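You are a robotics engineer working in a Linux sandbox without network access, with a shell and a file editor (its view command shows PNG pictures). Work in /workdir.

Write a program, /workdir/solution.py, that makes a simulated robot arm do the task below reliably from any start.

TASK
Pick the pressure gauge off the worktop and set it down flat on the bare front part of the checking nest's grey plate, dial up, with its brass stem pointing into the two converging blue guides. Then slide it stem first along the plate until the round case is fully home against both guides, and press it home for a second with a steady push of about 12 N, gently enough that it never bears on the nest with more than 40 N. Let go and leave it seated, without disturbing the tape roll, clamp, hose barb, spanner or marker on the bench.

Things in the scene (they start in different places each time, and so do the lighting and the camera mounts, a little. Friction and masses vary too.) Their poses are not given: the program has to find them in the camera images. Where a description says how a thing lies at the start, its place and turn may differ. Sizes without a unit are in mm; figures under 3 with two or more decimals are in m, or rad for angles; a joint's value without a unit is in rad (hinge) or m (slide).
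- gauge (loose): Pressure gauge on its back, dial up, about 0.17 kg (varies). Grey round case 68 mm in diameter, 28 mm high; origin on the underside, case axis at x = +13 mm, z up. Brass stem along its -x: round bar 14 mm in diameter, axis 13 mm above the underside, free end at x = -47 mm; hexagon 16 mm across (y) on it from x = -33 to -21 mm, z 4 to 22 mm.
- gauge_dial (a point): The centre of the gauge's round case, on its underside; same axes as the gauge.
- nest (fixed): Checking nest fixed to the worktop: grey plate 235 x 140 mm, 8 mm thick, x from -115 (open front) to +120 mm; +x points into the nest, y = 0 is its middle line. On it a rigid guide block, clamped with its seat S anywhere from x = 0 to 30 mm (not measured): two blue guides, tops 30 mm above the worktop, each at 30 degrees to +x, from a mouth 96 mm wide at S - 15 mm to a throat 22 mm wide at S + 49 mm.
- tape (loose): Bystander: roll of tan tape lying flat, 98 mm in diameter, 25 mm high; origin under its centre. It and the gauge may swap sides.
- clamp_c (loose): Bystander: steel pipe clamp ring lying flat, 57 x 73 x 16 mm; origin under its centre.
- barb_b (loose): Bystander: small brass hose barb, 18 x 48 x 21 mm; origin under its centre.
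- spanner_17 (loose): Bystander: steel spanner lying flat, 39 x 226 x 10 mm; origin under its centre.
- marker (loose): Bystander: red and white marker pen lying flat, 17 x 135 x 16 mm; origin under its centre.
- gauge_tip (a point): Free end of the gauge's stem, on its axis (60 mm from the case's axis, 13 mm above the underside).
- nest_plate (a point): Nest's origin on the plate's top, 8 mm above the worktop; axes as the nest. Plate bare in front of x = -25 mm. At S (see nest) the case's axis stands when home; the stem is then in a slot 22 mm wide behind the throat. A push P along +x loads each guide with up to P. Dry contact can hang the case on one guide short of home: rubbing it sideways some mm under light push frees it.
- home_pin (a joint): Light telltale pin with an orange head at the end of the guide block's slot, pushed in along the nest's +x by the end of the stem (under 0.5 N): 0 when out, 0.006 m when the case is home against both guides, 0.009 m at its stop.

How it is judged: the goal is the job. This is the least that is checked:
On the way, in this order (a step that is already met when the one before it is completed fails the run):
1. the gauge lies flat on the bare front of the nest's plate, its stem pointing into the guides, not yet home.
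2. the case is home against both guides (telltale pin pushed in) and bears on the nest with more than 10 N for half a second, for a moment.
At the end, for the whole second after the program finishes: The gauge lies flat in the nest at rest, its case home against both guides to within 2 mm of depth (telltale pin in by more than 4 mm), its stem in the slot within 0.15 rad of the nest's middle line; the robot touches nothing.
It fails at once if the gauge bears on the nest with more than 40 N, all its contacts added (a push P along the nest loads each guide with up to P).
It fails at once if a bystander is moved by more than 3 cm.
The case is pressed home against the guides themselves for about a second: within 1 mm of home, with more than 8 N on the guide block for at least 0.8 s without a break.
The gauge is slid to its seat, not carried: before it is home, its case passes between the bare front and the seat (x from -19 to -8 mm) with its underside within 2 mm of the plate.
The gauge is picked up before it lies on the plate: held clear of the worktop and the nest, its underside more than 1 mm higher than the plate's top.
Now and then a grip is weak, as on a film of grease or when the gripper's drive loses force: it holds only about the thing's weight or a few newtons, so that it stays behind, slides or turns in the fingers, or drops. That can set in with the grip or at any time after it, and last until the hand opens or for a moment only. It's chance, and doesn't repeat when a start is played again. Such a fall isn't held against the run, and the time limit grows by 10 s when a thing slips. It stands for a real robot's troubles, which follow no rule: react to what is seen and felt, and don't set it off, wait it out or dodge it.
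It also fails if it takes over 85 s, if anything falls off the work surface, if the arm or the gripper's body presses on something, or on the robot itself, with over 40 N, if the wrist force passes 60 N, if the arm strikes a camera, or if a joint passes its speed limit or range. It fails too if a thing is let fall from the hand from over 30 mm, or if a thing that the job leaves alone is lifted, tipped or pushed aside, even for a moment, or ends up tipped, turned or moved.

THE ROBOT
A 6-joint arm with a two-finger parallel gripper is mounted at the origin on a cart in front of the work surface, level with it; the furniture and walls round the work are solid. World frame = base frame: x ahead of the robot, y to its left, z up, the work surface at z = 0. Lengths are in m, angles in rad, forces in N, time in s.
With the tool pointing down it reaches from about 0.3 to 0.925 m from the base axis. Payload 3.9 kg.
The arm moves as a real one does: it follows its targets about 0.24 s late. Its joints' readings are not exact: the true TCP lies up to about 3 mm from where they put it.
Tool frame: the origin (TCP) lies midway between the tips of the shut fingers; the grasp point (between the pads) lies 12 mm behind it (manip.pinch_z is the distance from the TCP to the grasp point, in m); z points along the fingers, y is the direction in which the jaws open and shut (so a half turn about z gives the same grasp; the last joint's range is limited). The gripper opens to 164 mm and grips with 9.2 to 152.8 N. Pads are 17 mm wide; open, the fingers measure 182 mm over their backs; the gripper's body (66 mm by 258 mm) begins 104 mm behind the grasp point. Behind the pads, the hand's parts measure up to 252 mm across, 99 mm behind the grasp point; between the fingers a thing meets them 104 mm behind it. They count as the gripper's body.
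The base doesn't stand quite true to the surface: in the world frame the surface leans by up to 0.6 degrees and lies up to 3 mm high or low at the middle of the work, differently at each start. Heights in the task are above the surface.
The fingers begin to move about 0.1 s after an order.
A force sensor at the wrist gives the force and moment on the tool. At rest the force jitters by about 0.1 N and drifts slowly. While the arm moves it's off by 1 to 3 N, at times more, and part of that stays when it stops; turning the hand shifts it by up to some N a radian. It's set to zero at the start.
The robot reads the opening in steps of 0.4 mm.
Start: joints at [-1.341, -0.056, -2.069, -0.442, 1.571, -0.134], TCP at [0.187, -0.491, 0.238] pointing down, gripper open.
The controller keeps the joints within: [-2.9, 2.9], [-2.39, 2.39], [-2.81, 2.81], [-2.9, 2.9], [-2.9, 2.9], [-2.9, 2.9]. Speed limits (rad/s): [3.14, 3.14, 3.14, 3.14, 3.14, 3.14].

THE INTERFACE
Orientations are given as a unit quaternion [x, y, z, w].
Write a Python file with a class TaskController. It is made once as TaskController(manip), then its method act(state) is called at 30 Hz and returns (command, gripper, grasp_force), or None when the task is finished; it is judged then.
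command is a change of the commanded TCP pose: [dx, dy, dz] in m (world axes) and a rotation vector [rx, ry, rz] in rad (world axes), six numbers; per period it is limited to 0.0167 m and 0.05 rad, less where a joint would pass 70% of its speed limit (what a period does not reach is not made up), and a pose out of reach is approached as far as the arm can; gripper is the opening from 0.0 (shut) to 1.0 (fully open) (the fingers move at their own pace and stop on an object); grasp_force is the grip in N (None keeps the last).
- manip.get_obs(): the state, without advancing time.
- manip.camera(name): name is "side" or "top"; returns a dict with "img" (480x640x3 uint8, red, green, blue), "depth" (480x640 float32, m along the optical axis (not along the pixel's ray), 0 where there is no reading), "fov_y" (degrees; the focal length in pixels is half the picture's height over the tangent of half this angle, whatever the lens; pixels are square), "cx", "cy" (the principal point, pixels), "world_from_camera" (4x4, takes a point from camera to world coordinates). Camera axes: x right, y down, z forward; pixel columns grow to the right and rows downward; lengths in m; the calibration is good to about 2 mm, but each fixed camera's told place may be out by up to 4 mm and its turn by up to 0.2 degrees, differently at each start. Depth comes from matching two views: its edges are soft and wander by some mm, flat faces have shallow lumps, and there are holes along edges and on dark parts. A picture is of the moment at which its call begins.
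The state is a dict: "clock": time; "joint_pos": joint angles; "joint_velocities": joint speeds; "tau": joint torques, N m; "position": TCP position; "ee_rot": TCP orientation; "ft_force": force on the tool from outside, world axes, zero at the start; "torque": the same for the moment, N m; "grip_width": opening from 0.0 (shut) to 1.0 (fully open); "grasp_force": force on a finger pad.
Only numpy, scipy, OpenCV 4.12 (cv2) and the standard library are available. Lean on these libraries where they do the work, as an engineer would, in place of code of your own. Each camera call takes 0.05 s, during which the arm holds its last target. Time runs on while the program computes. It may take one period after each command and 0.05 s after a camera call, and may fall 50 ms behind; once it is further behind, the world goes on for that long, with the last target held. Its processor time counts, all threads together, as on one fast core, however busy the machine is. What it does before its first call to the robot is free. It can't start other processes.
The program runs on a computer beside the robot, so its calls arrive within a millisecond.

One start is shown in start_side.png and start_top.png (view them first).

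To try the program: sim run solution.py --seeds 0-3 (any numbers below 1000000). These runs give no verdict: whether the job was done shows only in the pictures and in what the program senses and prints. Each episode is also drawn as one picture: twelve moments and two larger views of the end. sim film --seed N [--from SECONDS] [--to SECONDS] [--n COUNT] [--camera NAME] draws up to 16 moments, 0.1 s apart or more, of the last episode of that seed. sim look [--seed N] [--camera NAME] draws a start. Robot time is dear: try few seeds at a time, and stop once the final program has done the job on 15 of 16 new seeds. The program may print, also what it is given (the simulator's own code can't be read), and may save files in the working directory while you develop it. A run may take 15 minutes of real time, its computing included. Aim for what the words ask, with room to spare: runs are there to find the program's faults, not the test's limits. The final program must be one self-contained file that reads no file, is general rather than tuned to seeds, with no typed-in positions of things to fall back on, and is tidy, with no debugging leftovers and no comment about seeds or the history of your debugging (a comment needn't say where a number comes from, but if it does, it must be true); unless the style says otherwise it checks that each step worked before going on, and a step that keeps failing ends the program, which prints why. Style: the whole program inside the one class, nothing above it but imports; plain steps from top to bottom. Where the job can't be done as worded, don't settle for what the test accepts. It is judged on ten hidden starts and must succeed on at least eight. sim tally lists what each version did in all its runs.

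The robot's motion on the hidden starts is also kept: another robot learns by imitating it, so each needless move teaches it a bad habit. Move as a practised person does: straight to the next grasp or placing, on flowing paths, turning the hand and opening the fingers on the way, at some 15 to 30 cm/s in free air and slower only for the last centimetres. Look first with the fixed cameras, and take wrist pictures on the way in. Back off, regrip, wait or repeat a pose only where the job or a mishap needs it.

View /workdir/start_side.png

View /workdir/start_top.png

```bash
cd /workdir; ls -la; sim --help; sim run --help; sim film --help; sim look --help; python3 -c "import cv2,scipy,numpy;print(cv2.__version__,scipy.__version__,numpy.__version__)"; python3 -c "import matplotlib"; nproc
```

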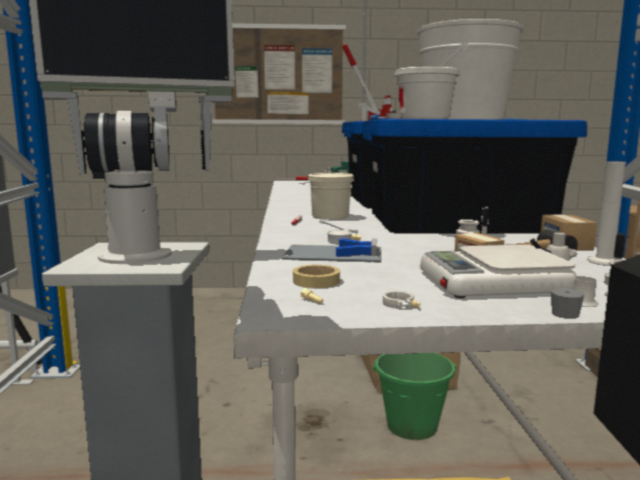

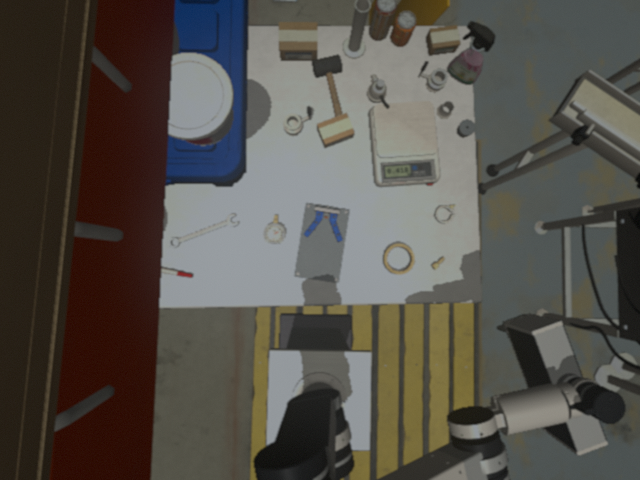

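```text
total 752
drwxr-xr-x  3 agent agent   4096 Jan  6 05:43 .
drwxr-xr-x 23 root  root    4096 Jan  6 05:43 ..
drwxr-xr-x  2 agent agent   4096 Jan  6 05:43 pics
-rw-r--r--  1 agent agent 363504 Jan  1  1970 start_side.png
-rw-r--r--  1 agent agent 390581 Jan  1  1970 start_top.png
usage: sim [-h] {run,look,film,tally} ...

positional arguments:
  {run,look,film,tally}

options:
  -h, --help            show this help message and exit
usage: sim run [-h] [--seeds SEEDS] [--film] program

positional arguments:
  program

options:
  -h, --help     show this help message and exit
  --seeds SEEDS
  --film
usage: sim film [-h] [--seed SEED] [--from START] [--to STOP] [--n N]
                [--camera CAMERA]

options:
  -h, --help       show this help message and exit
  --seed SEED
  --from START
  --to STOP
  --n N
  --camera CAMERA
usage: sim look [-h] [--seed SEED] [--camera CAMERA]

options:
  -h, --help       show this help message and exit
  --seed SEED
  --camera CAMERA
4.12.0 1.16.1 2.3.5
4
Traceback (most recent call last):
  File "<string>", line 1, in <module>
    import matplotlib
ModuleNotFoundError: No module named 'matplotlib'
```

```bash
cd /workdir; mkdir -p data; cat > cap.py <<'E'
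import numpy as np, pickle, os, time
class TaskController:
    def __init__(s, m):
        s.m=m
    def act(s, st):
        d={'st':st,'top':[s.m.camera('top') for i in range(5)],'side':[s.m.camera('side') for i in range(5)]}
        n=len(os.listdir('data'))
        k='%.5f'%d['top'][0]['world_from_camera'][0][3]
        pickle.dump(d,open('data/c_%s.pkl'%k,'wb'))
        print(k, st, s.m.pinch_z, [a for a in dir(s.m) if a[0]!='_'])
        for c in('top','side'): print({k:v for k,v in d[c][0].items() if k not in('img','depth')})
        return None
E
sim run cap.py --seeds 0-5; ls data pics
```

```text
seed 0: ran (1.8 s)
  peaks (forces smoothed over 0.04 s; joint_speed as a share of its limit): {'wrist_N': 0.05, 'joint_speed': 0.0}
  printed:
    0.43390 {'clock': 0.0, 'joint_pos': array([-1.34122637, -0.05624224, -2.06949273, -0.44136634,  1.57079897,
           -0.13427162]), 'joint_velocities': array([ 9.92197873e-04, -8.09841106e-04, -1.33300654e-03, -5.85493598e-04,
           -1.04362247e-03, -5.33670238e-05]), 'tau': array([-6.11543853e-02, -3.08139024e+01,  2.96369807e+01, -7.83187540e+00,
            3.43011390e-03,  5.66731711e-03]), 'position': array([ 0.18669355, -0.49026767,  0.23805026]), 'ee_rot': array([ 8.23367032e-01, -5.67508973e-01, -4.01595904e-04, -3.66825725e-04]), 'ft_force': array([0., 0., 0.]), 'torque': array([-5.19305724e-05, -7.30679744e-04,  4.41995776e-04]), 'grasp_force': 0.0, 'grip_width': 0.9994879921979763} 0.0115 ['MotionError', 'camera', 'get_obs', 'pinch_z']
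    {'fov_y': 58.095522408233556, 'cx': 321.11430228040524, 'cy': 232.568039578614, 'world_from_camera': array([[ 0.00411118, -0.99850254,  0.05455067,  0.43389973],
           [-0.99998391, -0.0038918 ,  0.00412732,  0.03567851],
           [-0.00390884, -0.05456676, -0.99850247,  1.35696439],
           [ 0.        ,  0.        ,  0.        ,  1.        ]])}
    {'fov_y': 48.16803111183761, 'cx': 331.0877595685972, 'cy': 240.45003830913078, 'world_from_camera': array([[ 0.99742461, -0.03385692,  0.06322862,  0.40542762],
           [-0.06838361, -0.18306189,  0.98072016, -1.28963079],
           [-0.02162941, -0.98251822, -0.18490569,  0.29516834],
           [ 0.        ,  0.        ,  0.        ,  1.        ]])}
seed 1: ran (1.8 s)
  peaks (forces smoothed over 0.04 s; joint_speed as a share of its limit): {'wrist_N': 0.03, 'joint_speed': 0.0}
  printed:
    0.44711 {'clock': 0.0, 'joint_pos': array([-1.34119686, -0.05596714, -2.06895795, -0.44139658,  1.57080432,
           -0.13418341]), 'joint_velocities': array([-0.00044446,  0.00013515, -0.00117108, -0.00058444,  0.0010266 ,
            0.00086149]), 'tau': array([ 2.25470929e-01, -2.63522864e+01,  3.32863141e+01, -7.82090611e+00,
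            4.72086779e-02,  1.32580347e-02]), 'position': array([ 0.1867652 , -0.49049965,  0.2382047 ]), 'ee_rot': array([ 8.23350433e-01, -5.67533175e-01, -2.92547205e-04, -2.71286906e-04]), 'ft_force': array([0., 0., 0.]), 'torque': array([0.00846899, 0.00564567, 0.00319121]), 'grasp_force': 0.0, 'grip_width': 0.9994879921979763} 0.0115 ['MotionError', 'camera', 'get_obs', 'pinch_z']
    {'fov_y': 58.095522408233556, 'cx': 321.11430228040524, 'cy': 232.568039578614, 'world_from_camera': array([[-0.01932233, -0.99957798,  0.02169134,  0.44710506],
           [-0.99978129,  0.01914355, -0.00841989,  0.03252575],
           [ 0.00800109, -0.02184929, -0.99972926,  1.35162181],
           [ 0.        ,  0.        ,  0.        ,  1.        ]])}
    {'fov_y': 48.16803111183761, 'cx': 331.0877595685972, 'cy': 240.45003830913078, 'world_from_camera': array([[ 0.99837779, -0.03021147,  0.04826035,  0.42558443],
           [-0.05377368, -0.22174104,  0.97362175, -1.28259039],
           [-0.01871324, -0.97463746, -0.22300591,  0.32393157],
           [ 0.        ,  0.        ,  0.        ,  1.        ]])}
seed 2: ran (1.8 s)
  peaks (forces smoothed over 0.04 s; joint_speed as a share of its limit): {'wrist_N': 0.03, 'joint_speed': 0.0}
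  printed:
    0.41801 {'clock': 0.0, 'joint_pos': array([-1.34114743, -0.05620969, -2.0695183 , -0.4413689 ,  1.5707732 ,
           -0.13415667]), 'joint_velocities': array([-0.00035445, -0.00087674,  0.00094061,  0.00155772,  0.00123922,
           -0.00119184]), 'tau': array([-1.27095250e-01, -3.08084372e+01,  2.96488055e+01, -7.83418238e+00,
           -1.95316602e-03, -1.02480853e-02]), 'position': array([ 0.18672184, -0.49024296,  0.23802   ]), 'ee_rot': array([ 8.23356806e-01, -5.67523782e-01, -4.30861567e-04, -3.75935689e-04]), 'ft_force': array([0., 0., 0.]), 'torque': array([-0.00013001,  0.00123036,  0.00092781]), 'grasp_force': 0.0, 'grip_width': 0.9994879921979763} 0.0115 ['MotionError', 'camera', 'get_obs', 'pinch_z']
    {'fov_y': 58.095522408233556, 'cx': 321.11430228040524, 'cy': 232.568039578614, 'world_from_camera': array([[-0.02910586, -0.99816074,  0.05317872,  0.41800934],
           [-0.99951738,  0.02964073,  0.00929691,  0.01565965],
           [-0.01085606, -0.05288246, -0.99854173,  1.3771742 ],
           [ 0.        ,  0.        ,  0.        ,  1.        ]])}
    {'fov_y': 48.16803111183761, 'cx': 331.0877595685972, 'cy': 240.45003830913078, 'world_from_camera': array([[ 0.99804854, -0.02717794,  0.05621815,  0.42688048],
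           [-0.0602701 , -0.18384506,  0.98110576, -1.29121951],
           [-0.016329  , -0.98257944, -0.18512431,  0.30763366],
           [ 0.        ,  0.        ,  0.        ,  1.        ]])}
seed 3: ran (1.8 s)
  peaks (forces smoothed over 0.04 s; joint_speed as a share of its limit): {'wrist_N': 0.04, 'joint_speed': 0.0}
  printed:
    0.42230 {'clock': 0.0, 'joint_pos': array([-1.34117786, -0.05621874, -2.06896661, -0.44136982,  1.57085724,
           -0.13420096]), 'joint_velocities': array([-0.00022993,  0.00012346,  0.00070099,  0.00075852, -0.00017595,
           -0.00024045]), 'tau': array([-2.74803341e-01, -3.10740872e+01,  3.32639607e+01, -7.80629808e+00,
           -1.66278499e-02, -2.07258272e-03]), 'position': array([ 0.18678951, -0.49048925,  0.23832491]), 'ee_rot': array([ 8.23360831e-01, -5.67518156e-01, -1.94753976e-04, -2.18163537e-04]), 'ft_force': array([0., 0., 0.]), 'torque': array([-0.00666717,  0.00104426,  0.00508255]), 'grasp_force': 0.0, 'grip_width': 0.9994879921979763} 0.0115 ['MotionError', 'camera', 'get_obs', 'pinch_z']
    {'fov_y': 58.095522408233556, 'cx': 321.11430228040524, 'cy': 232.568039578614, 'world_from_camera': array([[-0.01254405, -0.99877568,  0.04785167,  0.4222988 ],
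           [-0.99989628,  0.01286804,  0.00646876,  0.02071756],
           [-0.0070766 , -0.04776556, -0.99883351,  1.37024416],
           [ 0.        ,  0.        ,  0.        ,  1.        ]])}
    {'fov_y': 48.16803111183761, 'cx': 331.0877595685972, 'cy': 240.45003830913078, 'world_from_camera': array([[ 0.99706146,  0.02236323,  0.07326892,  0.40196507],
           [-0.06700101, -0.2091161 ,  0.97559281, -1.29329315],
           [ 0.03713911, -0.97763508, -0.20700324,  0.30675608],
           [ 0.        ,  0.        ,  0.        ,  1.        ]])}
seed 4: ran (1.8 s)
  peaks (forces smoothed over 0.04 s; joint_speed as a share of its limit): {'wrist_N': 0.03, 'joint_speed': 0.0}
  printed:
    0.44563 {'clock': 0.0, 'joint_pos': array([-1.34118852, -0.05621323, -2.06952548, -0.44134719,  1.57081227,
           -0.13420334]), 'joint_velocities': array([-0.00017312, -0.00019166, -0.00052678, -0.00085515, -0.00040827,
            0.00012504]), 'tau': array([ 1.79913819e-01, -3.10964816e+01,  2.95552338e+01, -7.80864918e+00,
            1.39237143e-02, -7.68479166e-03]), 'position': array([ 0.18671108, -0.49023838,  0.23801311]), 'ee_rot': array([ 8.23358379e-01, -5.67521486e-01, -4.27080919e-04, -3.98935810e-04]), 'ft_force': array([0., 0., 0.]), 'torque': array([ 0.0011827 , -0.00221205,  0.01035131]), 'grasp_force': 0.0, 'grip_width': 0.9994879921979763} 0.0115 ['MotionError', 'camera', 'get_obs', 'pinch_z']
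    {'fov_y': 58.095522408233556, 'cx': 321.11430228040524, 'cy': 232.568039578614, 'world_from_camera': array([[-0.03158486, -0.99820105,  0.05096142,  0.44562569],
           [-0.99946145,  0.03108854, -0.01050284,  0.03266469],
           [ 0.00889963, -0.0512657 , -0.99864539,  1.35207064],
           [ 0.        ,  0.        ,  0.        ,  1.        ]])}
    {'fov_y': 48.16803111183761, 'cx': 331.0877595685972, 'cy': 240.45003830913078, 'world_from_camera': array([[ 0.99765779,  0.00324142,  0.0683259 ,  0.41394012],
           [-0.06621687, -0.20473319,  0.97657547, -1.28023107],
           [ 0.01715407, -0.97881245, -0.20403902,  0.32903414],
           [ 0.        ,  0.        ,  0.        ,  1.        ]])}
seed 5: ran (1.8 s)
  peaks (forces smoothed over 0.04 s; joint_speed as a share of its limit): {'wrist_N': 0.03, 'joint_speed': 0.0}
  printed:
    0.41174 {'clock': 0.0, 'joint_pos': array([-1.34117752, -0.05624378, -2.0695369 , -0.4414232 ,  1.5708221 ,
           -0.13424533]), 'joint_velocities': array([ 0.00021221,  0.00061646, -0.0016659 , -0.00164723,  0.00016598,
           -0.00012752]), 'tau': array([-1.06599021e-01, -3.07597260e+01,  2.96583929e+01, -7.82793769e+00,
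           -1.36211026e-02,  6.58506391e-03]), 'position': array([ 0.18672374, -0.49025422,  0.23803968]), 'ee_rot': array([ 8.23373432e-01, -5.67499695e-01, -3.88570305e-04, -3.70588170e-04]), 'ft_force': array([0., 0., 0.]), 'torque': array([-0.009962  , -0.00350375, -0.0008499 ]), 'grasp_force': 0.0, 'grip_width': 0.9994879921979763} 0.0115 ['MotionError', 'camera', 'get_obs', 'pinch_z']
    {'fov_y': 58.095522408233556, 'cx': 321.11430228040524, 'cy': 232.568039578614, 'world_from_camera': array([[-0.01853444, -0.99788275,  0.06234171,  0.41174289],
           [-0.99981038,  0.01887051,  0.00480631,  0.01899068],
           [-0.00597255, -0.06224081, -0.99804329,  1.37734254],
           [ 0.        ,  0.        ,  0.        ,  1.        ]])}
    {'fov_y': 48.16803111183761, 'cx': 331.0877595685972, 'cy': 240.45003830913078, 'world_from_camera': array([[ 0.99887603, -0.02835042,  0.03798583,  0.43501435],
           [-0.04262368, -0.18669813,  0.98149225, -1.2953531 ],
           [-0.02073383, -0.98200818, -0.18769668,  0.29531756],
           [ 0.        ,  0.        ,  0.        ,  1.        ]])}
6 run
data:
c_0.41174.pkl
c_0.41801.pkl
c_0.42230.pkl
c_0.43390.pkl
c_0.44563.pkl
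c_0.44711.pkl

pics:
```

```bash
cd /workdir; i=0; for k in 0.43390 0.44711 0.41801 0.42230 0.44563 0.41174; do mv data/c_$k.pkl data/s$i.pkl; i=$((i+1)); done
cat > v.py <<'E'
import pickle,numpy as np,cv2
A=[];B=[]
for i in range(6):
    d=pickle.load(open(f'data/s{i}.pkl','rb'))
    A.append(d['top'][0]['img'][...,::-1]);B.append(d['side'][0]['img'][...,::-1])
f=lambda A:np.vstack([np.hstack(A[:3]),np.hstack(A[3:])])
cv2.imwrite('a.png',f(A));cv2.imwrite('b.png',f(B))
E
python3 v.py
```

View /workdir/a.png

View /workdir/b.png

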